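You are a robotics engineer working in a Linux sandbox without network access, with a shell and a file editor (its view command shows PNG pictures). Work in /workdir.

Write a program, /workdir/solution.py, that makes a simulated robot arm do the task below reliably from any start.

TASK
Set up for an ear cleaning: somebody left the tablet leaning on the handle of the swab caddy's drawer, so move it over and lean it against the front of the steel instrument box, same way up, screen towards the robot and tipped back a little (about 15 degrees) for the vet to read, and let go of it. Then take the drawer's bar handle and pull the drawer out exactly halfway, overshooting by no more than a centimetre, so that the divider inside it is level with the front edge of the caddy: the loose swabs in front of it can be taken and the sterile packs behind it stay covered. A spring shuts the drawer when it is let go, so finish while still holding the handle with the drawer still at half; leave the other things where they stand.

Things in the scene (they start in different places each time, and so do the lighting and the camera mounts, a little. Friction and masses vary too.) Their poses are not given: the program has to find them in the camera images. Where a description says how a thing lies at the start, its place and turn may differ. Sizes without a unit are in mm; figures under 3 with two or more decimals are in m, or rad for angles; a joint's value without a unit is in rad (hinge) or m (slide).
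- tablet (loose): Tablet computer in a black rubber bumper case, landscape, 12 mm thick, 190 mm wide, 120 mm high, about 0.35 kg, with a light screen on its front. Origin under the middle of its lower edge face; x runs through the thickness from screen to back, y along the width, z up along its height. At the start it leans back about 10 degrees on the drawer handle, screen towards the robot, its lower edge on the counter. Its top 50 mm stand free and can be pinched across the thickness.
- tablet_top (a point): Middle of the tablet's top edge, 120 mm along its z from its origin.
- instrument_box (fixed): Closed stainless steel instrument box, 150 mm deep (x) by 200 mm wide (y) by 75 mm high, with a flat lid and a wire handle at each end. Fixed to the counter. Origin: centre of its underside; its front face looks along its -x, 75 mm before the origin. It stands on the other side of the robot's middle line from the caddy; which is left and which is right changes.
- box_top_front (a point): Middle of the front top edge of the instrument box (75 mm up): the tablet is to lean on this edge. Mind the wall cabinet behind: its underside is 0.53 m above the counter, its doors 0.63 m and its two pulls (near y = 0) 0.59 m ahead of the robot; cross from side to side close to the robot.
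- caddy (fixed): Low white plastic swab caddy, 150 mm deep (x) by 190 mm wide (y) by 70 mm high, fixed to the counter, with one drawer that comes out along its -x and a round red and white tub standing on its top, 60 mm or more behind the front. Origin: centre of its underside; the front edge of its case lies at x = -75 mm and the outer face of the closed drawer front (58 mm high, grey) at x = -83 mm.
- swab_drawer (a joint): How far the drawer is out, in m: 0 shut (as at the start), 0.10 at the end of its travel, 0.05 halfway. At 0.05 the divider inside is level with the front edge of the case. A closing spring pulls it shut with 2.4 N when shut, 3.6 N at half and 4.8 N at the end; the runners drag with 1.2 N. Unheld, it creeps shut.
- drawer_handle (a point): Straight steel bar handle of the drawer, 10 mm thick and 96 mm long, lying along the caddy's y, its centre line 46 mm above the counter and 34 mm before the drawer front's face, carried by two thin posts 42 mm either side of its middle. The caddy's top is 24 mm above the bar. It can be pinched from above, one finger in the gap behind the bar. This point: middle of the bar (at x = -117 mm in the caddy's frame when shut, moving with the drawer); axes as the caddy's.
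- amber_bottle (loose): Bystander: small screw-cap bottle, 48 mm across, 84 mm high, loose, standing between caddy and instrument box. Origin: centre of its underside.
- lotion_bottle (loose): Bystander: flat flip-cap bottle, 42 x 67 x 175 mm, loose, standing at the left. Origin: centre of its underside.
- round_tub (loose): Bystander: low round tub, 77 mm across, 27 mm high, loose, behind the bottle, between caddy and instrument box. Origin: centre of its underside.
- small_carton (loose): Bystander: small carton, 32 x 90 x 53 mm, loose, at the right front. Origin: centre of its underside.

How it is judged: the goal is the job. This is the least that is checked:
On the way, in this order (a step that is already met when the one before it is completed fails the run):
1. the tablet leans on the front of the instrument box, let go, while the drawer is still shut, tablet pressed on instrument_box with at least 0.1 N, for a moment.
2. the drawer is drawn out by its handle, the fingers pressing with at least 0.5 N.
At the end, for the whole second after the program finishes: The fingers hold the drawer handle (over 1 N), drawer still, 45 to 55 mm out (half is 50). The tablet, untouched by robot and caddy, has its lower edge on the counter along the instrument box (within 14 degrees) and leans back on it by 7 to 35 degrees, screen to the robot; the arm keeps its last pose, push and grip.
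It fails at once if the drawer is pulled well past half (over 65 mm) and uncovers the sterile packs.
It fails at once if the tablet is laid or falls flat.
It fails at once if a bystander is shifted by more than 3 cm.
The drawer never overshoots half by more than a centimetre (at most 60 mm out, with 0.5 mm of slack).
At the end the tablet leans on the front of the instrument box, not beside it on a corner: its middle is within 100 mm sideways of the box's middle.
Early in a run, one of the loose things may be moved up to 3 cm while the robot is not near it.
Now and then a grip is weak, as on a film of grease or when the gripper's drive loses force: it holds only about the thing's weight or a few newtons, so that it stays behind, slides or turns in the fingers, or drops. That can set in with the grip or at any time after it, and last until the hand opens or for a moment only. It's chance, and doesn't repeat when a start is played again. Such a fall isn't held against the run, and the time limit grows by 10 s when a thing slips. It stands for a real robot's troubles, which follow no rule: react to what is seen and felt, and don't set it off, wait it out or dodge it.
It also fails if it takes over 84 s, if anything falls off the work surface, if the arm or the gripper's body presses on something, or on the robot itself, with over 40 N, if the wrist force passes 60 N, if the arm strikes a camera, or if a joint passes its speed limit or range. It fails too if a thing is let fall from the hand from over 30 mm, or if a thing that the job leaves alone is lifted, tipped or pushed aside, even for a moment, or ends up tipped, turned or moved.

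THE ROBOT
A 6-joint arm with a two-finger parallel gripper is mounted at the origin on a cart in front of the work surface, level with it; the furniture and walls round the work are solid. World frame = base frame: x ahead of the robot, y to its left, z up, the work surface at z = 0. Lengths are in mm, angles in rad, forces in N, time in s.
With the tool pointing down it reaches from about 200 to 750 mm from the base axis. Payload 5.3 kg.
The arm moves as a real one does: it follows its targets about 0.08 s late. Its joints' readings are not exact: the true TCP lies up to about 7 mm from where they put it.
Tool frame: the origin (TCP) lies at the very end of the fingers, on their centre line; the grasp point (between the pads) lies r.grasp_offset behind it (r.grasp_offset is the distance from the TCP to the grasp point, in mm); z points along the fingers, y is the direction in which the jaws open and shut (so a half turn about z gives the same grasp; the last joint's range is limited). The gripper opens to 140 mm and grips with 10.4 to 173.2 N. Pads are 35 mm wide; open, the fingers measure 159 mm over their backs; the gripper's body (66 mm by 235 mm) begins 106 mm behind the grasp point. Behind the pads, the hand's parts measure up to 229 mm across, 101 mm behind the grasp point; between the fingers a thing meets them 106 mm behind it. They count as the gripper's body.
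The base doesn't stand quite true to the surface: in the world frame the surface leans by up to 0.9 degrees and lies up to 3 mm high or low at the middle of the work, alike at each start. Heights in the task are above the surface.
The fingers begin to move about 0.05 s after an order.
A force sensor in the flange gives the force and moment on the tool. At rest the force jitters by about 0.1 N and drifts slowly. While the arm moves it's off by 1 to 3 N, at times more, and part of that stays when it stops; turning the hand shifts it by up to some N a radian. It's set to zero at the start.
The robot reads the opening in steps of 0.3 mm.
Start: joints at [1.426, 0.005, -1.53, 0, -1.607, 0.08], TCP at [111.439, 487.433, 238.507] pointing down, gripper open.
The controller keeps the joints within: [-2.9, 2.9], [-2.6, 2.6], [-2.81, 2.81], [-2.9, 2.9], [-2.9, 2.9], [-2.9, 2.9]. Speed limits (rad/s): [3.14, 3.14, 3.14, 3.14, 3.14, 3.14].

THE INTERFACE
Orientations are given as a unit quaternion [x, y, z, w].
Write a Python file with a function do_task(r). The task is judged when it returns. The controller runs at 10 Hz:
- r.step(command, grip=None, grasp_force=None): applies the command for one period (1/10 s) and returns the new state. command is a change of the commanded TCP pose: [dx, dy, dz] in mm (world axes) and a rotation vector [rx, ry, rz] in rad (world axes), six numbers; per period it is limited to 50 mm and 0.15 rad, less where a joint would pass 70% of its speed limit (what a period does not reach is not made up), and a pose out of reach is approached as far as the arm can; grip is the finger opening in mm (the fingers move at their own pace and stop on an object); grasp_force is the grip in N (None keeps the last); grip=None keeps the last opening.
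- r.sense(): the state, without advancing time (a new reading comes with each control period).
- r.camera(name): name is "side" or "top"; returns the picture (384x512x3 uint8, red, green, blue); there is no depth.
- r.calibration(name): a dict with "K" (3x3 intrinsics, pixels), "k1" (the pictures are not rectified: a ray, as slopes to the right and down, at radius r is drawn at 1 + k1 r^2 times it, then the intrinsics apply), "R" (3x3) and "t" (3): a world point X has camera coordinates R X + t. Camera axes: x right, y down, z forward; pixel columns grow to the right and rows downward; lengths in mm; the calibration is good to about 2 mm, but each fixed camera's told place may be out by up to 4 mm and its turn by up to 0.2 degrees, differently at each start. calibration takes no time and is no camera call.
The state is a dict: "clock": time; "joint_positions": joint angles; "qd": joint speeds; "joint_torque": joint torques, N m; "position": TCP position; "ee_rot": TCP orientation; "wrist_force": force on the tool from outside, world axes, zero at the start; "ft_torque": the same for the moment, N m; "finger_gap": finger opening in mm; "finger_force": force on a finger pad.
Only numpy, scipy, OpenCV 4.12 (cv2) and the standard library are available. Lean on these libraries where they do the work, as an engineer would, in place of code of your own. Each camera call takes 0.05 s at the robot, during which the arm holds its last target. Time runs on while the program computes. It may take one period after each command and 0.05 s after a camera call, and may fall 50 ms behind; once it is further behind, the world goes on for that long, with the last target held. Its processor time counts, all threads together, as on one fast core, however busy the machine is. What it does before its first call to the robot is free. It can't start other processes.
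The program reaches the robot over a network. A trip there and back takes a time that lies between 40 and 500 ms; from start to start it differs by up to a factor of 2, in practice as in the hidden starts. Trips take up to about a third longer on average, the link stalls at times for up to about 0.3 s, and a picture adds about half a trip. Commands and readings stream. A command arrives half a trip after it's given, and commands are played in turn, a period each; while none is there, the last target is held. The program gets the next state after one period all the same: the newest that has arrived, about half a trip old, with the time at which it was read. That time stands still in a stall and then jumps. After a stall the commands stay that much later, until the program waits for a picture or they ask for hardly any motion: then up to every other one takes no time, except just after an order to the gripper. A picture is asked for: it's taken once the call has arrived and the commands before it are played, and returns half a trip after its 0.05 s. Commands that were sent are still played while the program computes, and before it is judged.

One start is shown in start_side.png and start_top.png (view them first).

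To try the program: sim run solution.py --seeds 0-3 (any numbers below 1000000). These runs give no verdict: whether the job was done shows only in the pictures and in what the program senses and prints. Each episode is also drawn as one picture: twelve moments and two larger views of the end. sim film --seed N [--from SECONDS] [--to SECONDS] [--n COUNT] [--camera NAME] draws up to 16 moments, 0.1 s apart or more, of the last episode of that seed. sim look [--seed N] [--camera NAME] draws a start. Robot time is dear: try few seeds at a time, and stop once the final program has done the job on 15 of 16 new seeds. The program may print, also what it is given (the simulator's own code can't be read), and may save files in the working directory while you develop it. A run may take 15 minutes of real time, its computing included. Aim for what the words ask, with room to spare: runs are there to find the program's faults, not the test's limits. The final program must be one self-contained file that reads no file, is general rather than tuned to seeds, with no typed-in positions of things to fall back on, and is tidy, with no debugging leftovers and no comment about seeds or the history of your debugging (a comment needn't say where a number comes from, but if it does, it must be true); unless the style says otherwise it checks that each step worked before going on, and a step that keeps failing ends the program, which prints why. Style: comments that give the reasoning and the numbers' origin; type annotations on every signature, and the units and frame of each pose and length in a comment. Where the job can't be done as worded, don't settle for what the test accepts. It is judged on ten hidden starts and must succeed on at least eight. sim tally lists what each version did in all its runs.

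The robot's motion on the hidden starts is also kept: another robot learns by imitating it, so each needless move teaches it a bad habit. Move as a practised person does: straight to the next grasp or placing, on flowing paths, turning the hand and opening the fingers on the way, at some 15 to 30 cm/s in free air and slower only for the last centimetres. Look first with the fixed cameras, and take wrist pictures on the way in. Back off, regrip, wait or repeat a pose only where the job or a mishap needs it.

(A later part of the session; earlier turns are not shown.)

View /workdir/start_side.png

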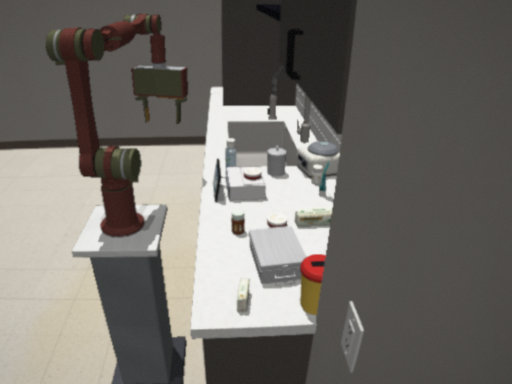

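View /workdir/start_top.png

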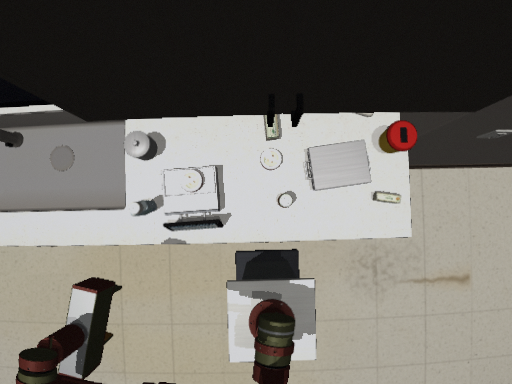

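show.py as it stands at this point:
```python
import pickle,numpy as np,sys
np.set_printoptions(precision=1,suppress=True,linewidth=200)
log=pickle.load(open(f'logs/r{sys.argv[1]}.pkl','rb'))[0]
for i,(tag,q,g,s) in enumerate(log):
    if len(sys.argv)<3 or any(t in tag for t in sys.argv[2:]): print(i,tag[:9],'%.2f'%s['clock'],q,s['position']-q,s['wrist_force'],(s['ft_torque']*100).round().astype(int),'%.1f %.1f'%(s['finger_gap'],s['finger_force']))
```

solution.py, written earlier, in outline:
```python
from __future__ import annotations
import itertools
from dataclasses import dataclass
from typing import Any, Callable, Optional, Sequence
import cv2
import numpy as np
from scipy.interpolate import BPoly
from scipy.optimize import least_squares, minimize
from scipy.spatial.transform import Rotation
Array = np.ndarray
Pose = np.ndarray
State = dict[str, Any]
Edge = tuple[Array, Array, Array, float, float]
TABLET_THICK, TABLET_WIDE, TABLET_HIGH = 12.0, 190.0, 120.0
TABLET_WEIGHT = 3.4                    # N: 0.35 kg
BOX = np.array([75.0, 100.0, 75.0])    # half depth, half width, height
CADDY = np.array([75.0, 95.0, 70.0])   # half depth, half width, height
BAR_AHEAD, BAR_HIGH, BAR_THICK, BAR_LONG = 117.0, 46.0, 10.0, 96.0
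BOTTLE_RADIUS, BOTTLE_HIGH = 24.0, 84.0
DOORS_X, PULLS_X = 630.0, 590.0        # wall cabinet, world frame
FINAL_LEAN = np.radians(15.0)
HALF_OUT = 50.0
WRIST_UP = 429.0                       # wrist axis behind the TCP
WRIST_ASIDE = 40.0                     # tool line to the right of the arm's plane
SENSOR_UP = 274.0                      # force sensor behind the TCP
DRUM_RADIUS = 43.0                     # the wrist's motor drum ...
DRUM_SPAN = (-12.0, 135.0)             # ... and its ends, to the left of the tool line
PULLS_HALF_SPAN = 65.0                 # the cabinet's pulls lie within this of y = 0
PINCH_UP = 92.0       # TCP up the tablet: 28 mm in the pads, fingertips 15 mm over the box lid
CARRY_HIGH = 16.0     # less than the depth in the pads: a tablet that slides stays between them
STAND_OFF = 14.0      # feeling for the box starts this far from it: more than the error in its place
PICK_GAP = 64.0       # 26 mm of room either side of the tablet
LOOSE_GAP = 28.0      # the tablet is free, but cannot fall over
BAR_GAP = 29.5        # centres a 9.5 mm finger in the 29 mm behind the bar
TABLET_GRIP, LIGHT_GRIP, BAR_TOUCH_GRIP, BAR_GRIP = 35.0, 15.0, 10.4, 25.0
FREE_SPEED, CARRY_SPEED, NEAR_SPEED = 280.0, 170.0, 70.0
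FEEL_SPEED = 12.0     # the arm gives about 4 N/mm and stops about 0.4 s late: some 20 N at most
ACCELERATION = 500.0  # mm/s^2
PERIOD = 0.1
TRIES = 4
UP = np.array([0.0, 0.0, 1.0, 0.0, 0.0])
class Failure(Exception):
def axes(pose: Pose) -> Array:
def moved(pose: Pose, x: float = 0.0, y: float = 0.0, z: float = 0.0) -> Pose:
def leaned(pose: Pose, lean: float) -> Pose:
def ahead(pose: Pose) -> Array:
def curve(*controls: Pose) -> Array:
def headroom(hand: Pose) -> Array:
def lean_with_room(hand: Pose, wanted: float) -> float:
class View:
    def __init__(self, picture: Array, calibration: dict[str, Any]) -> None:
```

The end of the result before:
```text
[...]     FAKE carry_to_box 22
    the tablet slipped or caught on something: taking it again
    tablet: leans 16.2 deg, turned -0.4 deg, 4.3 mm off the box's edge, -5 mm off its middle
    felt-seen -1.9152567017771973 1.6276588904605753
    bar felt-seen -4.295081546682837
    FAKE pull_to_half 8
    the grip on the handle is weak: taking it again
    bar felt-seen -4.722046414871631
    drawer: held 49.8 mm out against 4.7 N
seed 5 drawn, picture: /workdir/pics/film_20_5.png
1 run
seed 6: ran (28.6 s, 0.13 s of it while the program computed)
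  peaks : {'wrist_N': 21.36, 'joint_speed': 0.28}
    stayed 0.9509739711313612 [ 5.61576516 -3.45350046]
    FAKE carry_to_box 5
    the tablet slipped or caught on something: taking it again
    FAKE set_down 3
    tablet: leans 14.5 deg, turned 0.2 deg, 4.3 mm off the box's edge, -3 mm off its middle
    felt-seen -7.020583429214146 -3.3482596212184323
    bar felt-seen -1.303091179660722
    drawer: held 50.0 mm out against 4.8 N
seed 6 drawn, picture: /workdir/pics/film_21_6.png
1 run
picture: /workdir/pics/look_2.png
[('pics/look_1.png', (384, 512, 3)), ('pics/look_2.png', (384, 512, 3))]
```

```bash
cd /workdir; python3 show.py 5 carry afresh set_down | cut -c1-130 | head -135; sim film --seed 5 --from 6.5 --to 16 --n 12 --camera side
```

```bash
cd /workdir; mkdir -p looks; for s in $(seq 100 159); do f=$(sim look --seed $s --camera top | sed 's/picture: //'); mv $f looks/$s.png; done; cat > t3.py <<'E'
import solution as S, pickle,numpy as np,cv2,glob
from solution import *
np.set_printoptions(precision=1,suppress=True,linewidth=200)
D=lambda x:np.r_[x[:2],np.degrees(x[3:])]
rec=[]
_s=View.search
def ss(self,*a): r=_s(self,*a); rec.append(r[1]); return r
View.search=ss
_f=S.fit
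def ff(*a,**k): r=_f(*a,**k); rec.append(r[1]); return r
S.fit=ff
cal=pickle.load(open('data/s4.pkl','rb'))['top_cal']; ims=[];R=[];PP=[]
for f in sorted(glob.glob('looks/*.png')):
    im0=cv2.imread(f); v=View(im0[:,:,::-1].copy(),cal); rec.clear()
    try:
        sc=survey(v,v); R.append(rec[:]); PP.append(np.r_[D(sc.tablet),D(sc.box)[:3],sc.bottle[:2],(sc.caddy-sc.tablet)[:3]@axes(sc.caddy)[:,:2]])
        hand=pick_pose(sc.tablet); front=sc.box_front
        lean = lean_with_room(moved(front, x=8, z=TABLET_HIGH), FINAL_LEAN - np.radians(2))
        end=leaned(moved(front,x=-6-59*np.tan(max(lean,0))-14,z=16),lean)
        P=plan_carry(sc,moved(at_height(hand,16)-5*ahead(hand),z=-92),end)
        home=np.array([111,487,238,-.225,0]); clear=leaned(moved(front,x=5,z=140),min(lean,lean/2))
        h=[headroom(x).min() for x in(fly_over(home,moved(hand,z=50)),moved(P,z=92),fly_over(clear,over_bar(sc)))]
        PP[-1]=np.r_[PP[-1],h,P[:,0].min(),np.degrees([hand[4],lean])]
    except Failure as e: print(f,e,np.array(rec)); continue
    im=cv2.resize(im0[100:260,120:420],None,fx=1.3,fy=1.3,interpolation=2)
    px=lambda p:tuple(((v.pixels(p[:3])-[120,100]+.5)*1.3).astype(int).tolist())
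    for p in P[::4]: cv2.line(im,px(moved(p,y=95)),px(moved(p,y=-95)),(255,0,0),1)
    cv2.circle(im,px(sc.bottle+84*UP),9,(0,0,255),1); cv2.putText(im,f[6:9],(5,12),0,.5,(0,255,255))
    for o,sz in((sc.box,BOX),(sc.caddy,CADDY)): cv2.polylines(im,[np.array([px(moved(o,a*sz[0],b*sz[1],sz[2])) for a,b in((1,1),(1,-1),(-1,-1),(-1,1))])],1,(0,160,0))
    ims.append(im)
print(np.min(R,0),np.max(R,0));print(np.min(PP,0),'\n',np.max(PP,0))
while len(ims)%10: ims.append(ims[0]*0)
for k in(0,1): cv2.imwrite(f'pics/e{k}.png',np.vstack([np.hstack(ims[i:i+5]) for i in range(k*len(ims)//2,(k+1)*len(ims)//2,5)]))
E
python3 t3.py
```

View /workdir/pics/e0.png

View /workdir/pics/e1.png

```text
41 carry_to_ 5.72 [ 399.7 -197.6   91.1] [0.2 0.2 1.7] [ 0.4 -0.8  0.1] [ -2 -32   6] 64.0 0.0
42 carry_to_ 5.83 [ 399.7 -197.6   91.1] [0.1 0.1 0.6] [ 0.3 -1.1  0.6] [ -2 -30   5] 64.0 0.0
43 carry_to_ 5.92 [ 399.7 -197.6   91.1] [0.2 0.1 0.5] [ 0.3 -1.1  0.5] [ -2 -30   5] 59.1 0.0
44 carry_to_ 6.02 [ 399.7 -197.6   91.1] [0.2 0.1 0.5] [ 0.3 -1.   0.5] [ -2 -30   6] 33.8 0.0
45 carry_to_ 6.12 [ 399.7 -197.6   91.1] [0.1 0.  0.5] [-0.5  0.1  5.4] [24 69 -2] 12.0 34.9
46 carry_to_ 6.22 [ 399.1 -197.7   94.5] [ 0.7  0.1 -2.8] [-2.7  0.1  6.2] [30 97 -5] 12.0 34.9
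47 carry_to_ 6.32 [ 398.6 -197.8   97.9] [ 1.3  0.2 -6.2] [-2.8  0.3  6. ] [30 96 -4] 12.0 34.9
48 carry_to_ 6.42 [ 398.  -197.9  101.3] [ 1.9  0.3 -9.7] [-2.7  0.4  6.1] [29 96 -4] 12.0 34.9
49 carry_to_ 6.52 [ 397.2 -197.7  104.5] [  2.4   0.1 -12.8] [-1.3 -0.6  4.9] [ 7 61  0] 12.0 34.9
50 carry_to_ 6.62 [ 395.3 -195.5  106.6] [  1.7  -1.7 -14. ] [ 0.6 -0.8 -4.9] [  2 -48   6] 11.7 34.8
51 carry_to_ 6.72 [ 390.9 -189.2  107.3] [  4.6  -7.7 -10.9] [ 0.  -1.3 -3.3] [  3 -47   6] 11.7 34.8
52 carry_to_ 6.83 [ 384.4 -178.4  107.5] [ 10.9 -18.6  -5.5] [-0.4 -0.8 -4.9] [  9 -41   3] 11.7 34.8
53 carry_to_ 6.92 [ 377.4 -164.2  107.6] [ 18.  -32.8   0.1] [ 2.3 -1.3 -2.5] [ -2 -73   5] 11.7 34.8
54 carry_to_ 7.02 [ 371.3 -148.5  107.7] [ 17.6 -43.    2.7] [ 1.5 -2.7 -3.7] [-18 -49   7] 11.7 34.8
55 carry_to_ 7.12 [ 366.5 -132.2  107.8] [ 13.9 -46.9   3.1] [-0.8 -2.4 -3.4] [ -5 -33   4] 11.7 34.8
56 carry_to_ 7.21 [ 363.1 -115.6  107.9] [ 11.3 -50.4   3.3] [-1.  -0.9 -3. ] [ -7 -27   5] 11.7 34.8
57 carry_to_ 7.33 [360.8 -98.8 107.9] [  7.  -48.7   3.5] [-0.4 -1.  -2.5] [ -2 -19   2] 11.7 34.8
58 carry_to_ 7.42 [359.4 -81.8 108. ] [  4.4 -50.6   3.6] [-1.  -1.1 -2.8] [  2 -13   0] 11.7 34.8
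59 carry_to_ 7.53 [358.9 -64.9 108. ] [  1.8 -49.6   3.6] [-0.9 -1.3 -2.9] [ -2 -12   3] 11.7 34.8
60 carry_to_ 7.62 [359.  -47.9 108. ] [ -0.2 -51.1   3.6] [-0.6 -2.1 -4.1] [-1 -9  4] 11.7 34.8
61 carry_to_ 7.72 [359.8 -30.9 108. ] [ -1.9 -51.2   3.7] [-0.4 -0.9 -3.5] [-2 -3  1] 11.7 34.8
62 carry_to_ 7.82 [361.  -13.9 108. ] [ -3.4 -51.3   3.7] [-0.7 -1.  -4.6] [ 1 -8  2] 11.7 35.0
63 carry_to_ 7.92 [362.7   3.  108. ] [ -4.6 -51.2   3.7] [ 0.6 -1.1 -3.6] [-5  2  2] 11.7 35.0
64 carry_to_ 8.03 [364.9  19.8 108. ] [ -5.5 -49.8   3.8] [0.2 0.3 0.3] [-1  1  2] 12.3 35.0
65 carry_to_ 8.12 [367.3  36.7 108. ] [ -6.2 -51.2   4.1] [ 0.2 -1.5 -0.2] [-3  1  0] 12.3 35.0
66 grip_afre 8.22 [367.3  36.7 108. ] [ -4.9 -34.5   4. ] [ 0.1 -1.1 -1.3] [-5 -3  5] 12.3 35.0
67 grip_afre 8.32 [367.3  36.7 108. ] [ -4.5 -18.1   3.3] [-0.2 -2.5  1.6] [-50  11   4] 12.3 35.0
68 grip_afre 8.42 [367.3  36.7 108. ] [-2.9 -6.1  3.2] [ 0.3 -0.7  2.4] [-49   3   4] 12.3 35.0
69 grip_afre 8.52 [367.3  36.7 108. ] [-1.6 -4.1  3. ] [-0.1 -4.3  5.7] [-116    0    5] 12.7 35.0
70 grip_afre 8.61 [367.3  36.7 108. ] [-1.1 -2.5  2. ] [ 0.2 -2.3  2.3] [-55   4   7] 12.7 35.0
71 grip_afre 8.72 [367.3  36.7 108. ] [-1.  -1.3  1. ] [ 0.1 -2.8  2.4] [-57   8   9] 12.7 35.0
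72 grip_afre 8.82 [367.3  36.7 108. ] [-0.5 -0.7  0.7] [-0.6 -2.4  1.8] [-51  11   6] 12.7 35.0
73 grip_afre 8.93 [367.3  36.7 108. ] [-0.3 -0.2  0.5] [-0.5 -2.6  1.5] [-52   9   6] 12.7 1.2
74 grip_afre 9.02 [367.3  36.7 102.5] [-0.1 -0.   5.9] [-0.7 -2.6  1.2] [-53  11   6] 12.7 1.0
75 grip_afre 9.12 [367.2  36.7  96.8] [ 0.   0.3 11.5] [-0.  -0.2  0.6] [-3 -1  2] 17.6 0.0
76 grip_afre 9.22 [367.2  36.7  93. ] [ 1.3  0.9 14.9] [-1.5 -0.7  0.6] [-13  27   3] 26.6 0.2
77 grip_afre 9.31 [367.1  36.7  92. ] [ 4.   1.5 14. ] [ 0.5 -0.4  2. ] [-4 -6  3] 27.6 0.0
78 grip_afre 9.42 [367.1  36.7  92. ] [3.  1.3 7.4] [-0.   0.1 -0.3] [-3  2  2] 27.9 0.0
79 grip_afre 9.53 [367.1  36.7  92. ] [1.6 1.  2.7] [-0.1 -0.9 -0.5] [-6  2  2] 27.9 0.0
80 grip_afre 9.62 [367.1  36.7  92. ] [0.9 0.8 1.3] [ 0.1 -0.6  0.6] [-4  1  3] 27.9 0.0
81 grip_afre 9.72 [367.1  36.7  92. ] [0.6 0.8 0.9] [ 0.5 -0.2  0.4] [-3 -1  2] 27.9 0.0
82 grip_afre 9.82 [367.1  36.7  92. ] [0.3 0.7 0.6] [ 0.2 -0.1  0.5] [-2 -1  2] 27.9 0.0
83 grip_afre 9.92 [367.1  36.7  92. ] [0.2 0.7 0.5] [ 0.3 -0.2  0.4] [-3 -1  1] 24.7 0.0
84 grip_afre 10.03 [367.1  36.7  92. ] [0.3 0.7 0.5] [ 1.5 -0.8  0.5] [-14 -22   3] 11.7 35.0
85 grip_afre 10.12 [367.2  36.7  95.4] [ 0.3  0.7 -2.9] [ 0.7 -0.2  0.6] [ -1 -13   3] 11.7 35.0
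86 grip_afre 10.20 [367.2  36.7  98.8] [ 0.2  0.7 -6.4] [ 0.8 -0.2  0.5] [ -1 -13   4] 11.7 35.0
87 grip_afre 10.32 [367.3  36.7 102.3] [ 0.2  0.7 -9.9] [ 0.8 -0.4  0.6] [ -2 -15   3] 11.7 35.0
88 grip_afre 10.41 [367.3  36.7 105.5] [ -0.    0.7 -13. ] [ 2.1  0.7 -1.4] [ 12 -52   7] 11.7 35.0
89 grip_afre 10.53 [367.3  36.7 107.5] [ -2.4   0.2 -12.5] [-0.8 -0.2 -4.2] [23 -2 -1] 11.7 35.0
90 grip_afre 10.62 [367.3  36.7 108. ] [-2.   0.3 -8.8] [ 0.2 -0.1 -4.3] [22 -9  1] 11.7 35.0
91 grip_afre 10.72 [367.3  36.7 108. ] [-1.1  0.5 -4.4] [ 0.9 -0.8 -3.2] [ 17 -12   6] 11.7 35.0
92 grip_afre 10.82 [367.3  36.7 108. ] [-0.5  0.6 -1.7] [ 0.1 -0.  -2.8] [22 -7  2] 11.7 35.0
93 grip_afre 10.91 [367.3  36.7 108. ] [-0.2  0.7 -0.5] [-0.5 -0.5 -3.1] [20 -4  3] 11.7 35.0
94 set_down 11.03 [367.3  36.7 105.6] [-0.1  0.7  2.4] [-0.1 -0.3 -3.3] [21 -5  2] 11.7 35.0
95 set_down 11.12 [367.3  36.7 103.6] [-0.   0.7  4.6] [ 0.2 -0.5 -3.3] [22 -7  3] 11.7 35.0
96 set_down 11.22 [367.3  36.7 102.2] [0.  0.7 6.1] [ 0.3 -0.7 -3.7] [21 -9  2] 12.0 15.0
97 set_down 11.31 [367.2  36.7 101.2] [0.  0.7 7. ] [ 0.2 -0.6 -3.6] [20 -6  2] 12.0 15.0
98 set_down 11.42 [367.2  36.7 100.3] [0.8 0.9 7.5] [ 0.3  0.2 -3.1] [26 -7 -1] 12.0 15.0
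99 set_down 11.52 [367.2  36.7  99.4] [1.3 1.  6.6] [ 0.  -0.3 -3.5] [21 -4  2] 12.0 15.0
100 set_down 11.62 [367.2  36.7  98.5] [1.  0.9 5.6] [ 0.2 -0.1 -3.1] [22 -3  0] 12.0 15.0
101 set_down 11.72 [367.2  36.7  97.6] [0.8 0.9 5.3] [-0.3 -0.4 -2.8] [21 -2  0] 12.0 15.0
102 set_down 11.81 [367.2  36.7  96.7] [0.7 0.8 5. ] [-0.8 -0.6 -3.4] [23  0  0] 12.0 15.0
103 set_down 11.92 [367.2  36.7  95.8] [0.4 0.8 4.2] [-0.2 -0.8 -3.3] [22 -2  1] 12.0 15.0
104 set_down 12.02 [367.2  36.7  94.9] [0.2 0.7 3.6] [ 0.2 -0.4 -2.9] [21 -3  2] 12.0 15.0
105 set_down 12.11 [367.2  36.7  94. ] [0.1 0.7 3.4] [ 0.6 -0.4 -3.2] [20 -6  2] 12.0 15.0
106 set_down 12.22 [367.2  36.7  93.1] [0.  0.7 3. ] [ 0.6 -0.1 -3. ] [23 -8  2] 12.0 15.0
107 set_down 12.32 [367.2  36.7  92.4] [0.  0.7 2.8] [-0.4 -0.5 -3.2] [19 -3  3] 12.0 15.0
108 set_down 12.42 [367.1  36.7  92. ] [0.  0.7 2.2] [ 0.2 -0.5 -3.2] [20 -4  1] 12.0 15.0
109 set_down 12.52 [367.1  36.7  92. ] [0.  0.7 1.4] [-0.2 -0.4 -3.5] [24 -5  1] 12.0 15.0
110 set_down 12.62 [367.1  36.7  93.4] [ 0.1  0.7 -0.5] [-0.2  0.7 -0.5] [29  9 -4] 12.0 15.0
111 set_down 12.71 [367.1  36.7  93.4] [ 0.2  0.7 -0.6] [-0.8  1.2  0.3] [33 16 -6] 12.0 15.0
112 set_down 12.82 [367.1  36.7  93.4] [ 0.3  0.6 -0.7] [-0.7  1.8  0.6] [37 19 -9] 12.0 15.0
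113 grip_afre 12.93 [366.6  31.2  93.3] [ 1.   5.4 -0.5] [-0.1 -0.4  0.4] [-2  1  2] 16.9 0.0
114 grip_afre 13.02 [365.9  24.8  93.2] [ 1.7 11.7 -0.3] [ 0.2 -0.7  0.4] [-4 -1  2] 26.3 0.0
115 grip_afre 13.12 [365.1  17.8  93. ] [ 2.6 17.7 -0.2] [-0.4  0.6 -0.6] [ 5 -1  1] 27.9 0.0
116 grip_afre 13.22 [364.4  10.9  92.9] [ 3.7 20.2 -0. ] [-0.  -0.2 -0.4] [ 2 -3  3] 27.9 0.0
117 grip_afre 13.32 [363.6   3.9  92.8] [ 4.  20.5 -0.4] [ 0.7  0.4 -0.6] [ 0 -6  2] 27.9 0.0
118 grip_afre 13.42 [362.9  -3.1  92.6] [ 3.6 20.3 -0.2] [-0.4 -0.5 -0.1] [-3  0  2] 27.9 0.0
119 grip_afre 13.52 [362.1 -10.   92.5] [ 2.9 20.   0.1] [-0.3 -0.2 -0.1] [ 0 -1 -1] 27.9 0.0
120 grip_afre 13.62 [361.4 -17.   92.3] [ 2.7 19.9  0.5] [ 0. -0. -0.] [-3 -1  2] 27.9 0.0
121 grip_afre 13.72 [360.7 -23.9  92.2] [ 2.5 19.9  0.7] [-0.2 -0.6 -0.8] [-2  0  0] 27.9 0.0
122 grip_afre 13.82 [360.  -29.9  92.1] [ 2.2 18.3  0.8] [ 0.3  0.1 -0.5] [ 2 -3 -1] 27.9 0.0
123 grip_afre 13.93 [359.7 -33.1  92. ] [ 1.8 14.8  0.8] [-0.   0.1  0.6] [-2  2  1] 27.9 0.0
124 grip_afre 14.02 [359.6 -33.9  92. ] [1.2 9.5 0.7] [ 0.5 -0.2  0.4] [-2 -2  1] 27.9 0.0
125 grip_afre 14.12 [359.6 -33.9  92. ] [0.5 4.1 0.5] [-0.5 -0.1  0.4] [-6  0  0] 27.9 0.0
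126 grip_afre 14.22 [359.6 -33.9  92. ] [0.1 1.2 0.5] [-0.1 -0.4  0.2] [-6 -1  0] 27.9 0.0
127 grip_afre 14.32 [359.6 -33.9  92. ] [0.1 0.5 0.4] [ 0.3 -0.2 -0.3] [ 0 -4  0] 27.9 0.0
128 grip_afre 14.43 [359.6 -33.9  92. ] [0.1 0.4 0.4] [ 0.3  0.1 -0.2] [ 0 -4  0] 27.9 0.0
129 grip_afre 14.52 [359.6 -33.9  92. ] [0.1 0.4 0.4] [ 0.2  0.2 -0.3] [ 1 -4  1] 27.9 0.0
130 grip_afre 14.62 [359.6 -33.9  92. ] [0.1 0.4 0.4] [ 0.2 -0.  -0.3] [ 2 -3  1] 24.7 0.0
131 grip_afre 14.70 [359.6 -33.9  92. ] [0.  0.4 0.4] [ 0.9  0.7 -2.3] [ 30 -23   2] 11.7 35.0
132 grip_afre 14.82 [359.6 -33.9  95.4] [-0.   0.1 -2.9] [ 0.  -0.2 -3.1] [ 8 -4  0] 11.7 35.0
133 grip_afre 14.91 [359.7 -33.9  98.8] [-0.1  0.1 -6.4] [ 0.   0.2 -2.9] [ 8 -4  0] 11.7 35.0
134 grip_afre 15.02 [359.7 -33.9 102.3] [-0.4  0.1 -9.9] [ 1.8  0.1 -3.2] [ -2 -32   0] 11.7 35.0
135 grip_afre 15.12 [359.7 -33.9 105.5] [ -3.6   0.  -12.2] [-1.4 -0.6 -5.2] [-3 15  2] 11.7 35.0
136 grip_afre 15.22 [359.8 -33.9 107.5] [ -3.9   0.  -11.1] [-1.3 -0.6 -4.2] [-3  1  2] 11.7 35.0
137 grip_afre 15.26 [359.8 -33.9 108. ] [-3.2  0.  -9.7] [-0.7  0.1 -3.9] [ 0 -5  0] 11.7 35.0
138 grip_afre 15.42 [359.8 -33.9 108. ] [-1.2  0.1 -2.9] [ 0.3 -0.5 -3.9] [-2 -8  1] 11.7 35.0
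139 grip_afre 15.52 [359.8 -33.9 108. ] [-0.5  0.1 -0.7] [-0.4 -0.6 -3.6] [-3 -4  3] 11.7 35.0
140 carry_to_ 15.62 [359.8 -33.9 108. ] [-0.3  0.1  0. ] [-0.3 -0.6 -3.7] [-2 -1  0] 11.7 35.0
141 carry_to_ 15.72 [357. -33. 108.] [ 2.7 -0.9  0.3] [-0.1 -0.5 -3.7] [-4 -3  2] 11.7 35.0
142 carry_to_ 15.81 [355.9 -29.4 108. ] [ 3.8 -4.4  0.4] [-0.2 -0.5 -3.7] [-2 -3  2] 11.7 35.0
143 carry_to_ 15.92 [356.8 -21.1 108. ] [  2.9 -12.7   0.4] [-0.2 -0.6 -3.9] [-2 -5  2] 11.7 35.0
144 carry_to_ 16.02 [359.   -8.1 108. ] [  1.  -25.7   2.2] [-0.2 -1.4 -3.8] [-12  -1   1] 11.7 35.0
145 carry_to_ 16.12 [361.8   7.8 108. ] [ -2.  -39.1   3.9] [ 0.2 -3.2 -2.6] [-37  -3   4] 11.7 35.0
146 carry_to_ 16.21 [364.7  24.5 108. ] [ -5.6 -50.2   3.2] [ 0.3 -1.7 -3.6] [-13  -1   3] 11.7 35.0
147 carry_to_ 16.32 [367.7  41.2 108. ] [ -8.5 -54.8   2.8] [ 0.2 -2.1 -3.6] [-20   1   3] 11.7 35.0
148 carry_to_ 16.42 [370.9  57.9 108. ] [-11.4 -56.8   2.8] [ 0.2 -1.8 -1.7] [-9 -3  3] 11.7 35.0
149 carry_to_ 16.52 [374.3  74.6 108. ] [-15.4 -56.2   1.3] [-0.7 -0.7 -3.9] [-5 10  4] 11.7 35.0
150 carry_to_ 16.62 [377.8  91.2 108. ] [-16.8 -57.7   1.2] [-0.  -0.6 -4.1] [-3 -2  3] 11.7 35.0
151 carry_to_ 16.72 [381.7 107.8 108. ] [-17.4 -57.7   1.3] [ 0.  -0.5 -3.6] [-4 -1  2] 11.7 35.0
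152 carry_to_ 16.82 [385.9 124.2 108. ] [-18.2 -57.7   1.4] [-1.2 -0.7 -1.9] [-4  6  1] 11.7 31.6
153 carry_to_ 16.92 [390.6 140.6 108. ] [-19.3 -57.8   1.5] [ 0.5 -1.3 -3.6] [-4 -5  4] 11.7 35.0
154 carry_to_ 17.02 [395.7 156.8 108. ] [-20.5 -57.9   1.6] [ 0.3 -0.2 -2.4] [-7 -2  4] 11.7 35.0
155 carry_to_ 17.11 [401.5 172.8 108. ] [-22.2 -59.4   1.8] [ 0.5 -0.5 -3.1] [-4 -2  3] 11.7 35.0
156 carry_to_ 17.22 [407.9 188.5 107.9] [-23.2 -58.6   2.2] [ 1.1 -0.4 -4.2] [ 2 -4  2] 11.7 35.0
157 carry_to_ 17.32 [415.2 203.9 107.8] [-24.5 -59.1   2.6] [-0.7 -1.6 -2.3] [-13  -6   1] 11.7 35.0
158 carry_to_ 17.42 [423.3 218.7 107.7] [-26.1 -57.6   2.9] [-0.9 -0.3 -2.7] [-2  1  2] 11.7 35.0
159 carry_to_ 17.52 [432.3 232.7 107.5] [-26.  -53.3   3.2] [-0.1 -1.  -2.5] [-3 -4  4] 11.7 35.0
160 carry_to_ 17.62 [441.  244.5 107.2] [-27.5 -50.6   3.6] [-0.7 -0.3 -3.3] [ -1 -11   1] 11.7 35.0
161 carry_to_ 17.72 [448.  253.  106.8] [-26.7 -44.    4. ] [ 0.8 -0.8 -4. ] [ -7 -21   5] 11.7 35.0
162 carry_to_ 17.82 [453.5 258.9 106.5] [-23.4 -35.5   4.3] [ 0.  -0.4 -4.1] [-11 -34   0] 11.7 35.0
163 carry_to_ 17.93 [458.  263.3 106.2] [-19.1 -24.8   4.3] [ 2.1  0.2 -3.8] [  9 -49   1] 11.7 35.0
164 carry_to_ 18.02 [461.1 266.  106.1] [-15.8 -17.7   4.2] [ 2.1  0.1 -2.7] [ -5 -58   5] 11.7 35.0
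165 carry_to_ 18.12 [462.8 266.5 106. ] [-11.7 -11.2   3.8] [ 1.8 -0.3 -3.1] [-14 -61   4] 11.7 35.0
166 carry_to_ 18.22 [464.  266.3 106. ] [-8.1 -5.8  3.6] [ 0.8 -1.2 -2.8] [-18 -63   5] 11.7 35.0
167 carry_to_ 18.32 [465.1 265.9 106. ] [-5.7 -1.7  3.2] [ 1.6  0.  -2.7] [-15 -75   3] 11.7 35.0
168 carry_to_ 18.43 [466.3 265.6 106. ] [-4.4  0.7  2.2] [ 2.  -0.4 -3.1] [-17 -76   4] 11.7 35.0
169 carry_to_ 18.52 [467.4 265.3 106. ] [-4.2  1.   1.5] [ 1.8 -1.  -3.3] [-24 -75   5] 11.7 35.0
170 carry_to_ 18.62 [468.6 265.  106. ] [-4.   1.   1.1] [ 1.3 -0.4 -2.8] [-24 -73   4] 11.7 35.0
171 carry_to_ 18.73 [469.8 264.7 106. ] [-3.7  1.   0.7] [ 1.5 -0.7 -3.1] [-23 -73   4] 11.7 35.0
172 carry_to_ 18.82 [470.9 264.3 106. ] [-3.7  1.   0.5] [ 1.4 -0.8 -3.1] [-24 -75   5] 11.7 35.0
173 carry_to_ 18.92 [472.1 264.  106. ] [-3.7  1.1  0.5] [ 1.5 -0.6 -3. ] [-24 -74   6] 11.7 35.0
174 carry_to_ 19.01 [473.2 263.7 106. ] [-3.8  1.2  0.4] [ 1.1 -0.6 -3. ] [-24 -73   5] 11.7 35.0
175 carry_to_ 19.11 [474.4 263.4 106. ] [-3.8  1.3  0.4] [ 1.5 -0.8 -3.3] [-25 -74   4] 11.7 35.0
picture: /workdir/pics/part_0_5.png
```

```text
looks/111.png no standing tablet is to be seen; if it has fallen flat, the fingers cannot get under it [0.4 4.3]
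looks/121.png no standing tablet is to be seen; if it has fallen flat, the fingers cannot get under it [0.7 2.8]
looks/123.png the caddy is not to be seen behind the tablet [0.6 4.1 2.5]
looks/128.png the caddy is not to be seen behind the tablet [0.7 4.4 3.5]
looks/132.png the caddy is not to be seen behind the tablet [0.5 4.7 3.5]
looks/138.png the caddy is not to be seen behind the tablet [0.6 4.9 2.8]
looks/141.png the caddy is not to be seen behind the tablet [0.6 3.9 3.3]
looks/146.png no standing tablet is to be seen; if it has fallen flat, the fingers cannot get under it [0.5 3.4]
looks/154.png no standing tablet is to be seen; if it has fallen flat, the fingers cannot get under it [0.4 5.4]
looks/156.png the caddy is not to be seen behind the tablet [0.5 4.6 0.6]
looks/157.png the caddy is not to be seen behind the tablet [0.7 4.5 2.9]
looks/159.png the caddy is not to be seen behind the tablet [0.6 5.6 3. ]
[0.4 4.1 2.2 1.7 1.2 2.8] [0.9 7.  3.2 1.9 3.3 5.1]
[ 348.5 -314.1  -36.2    2.4  447.5 -332.8  -16.8  416.5  -75.5  121.5  -21.9   13.6   11.7    5.4  309.6    0.7   -6. ] 
 [491.3 336.   33.1  35.3 607.5 327.7  16.1 620.5 127.  152.6  23.2 150.9  67.9  98.2 440.   14.2  13. ]
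```

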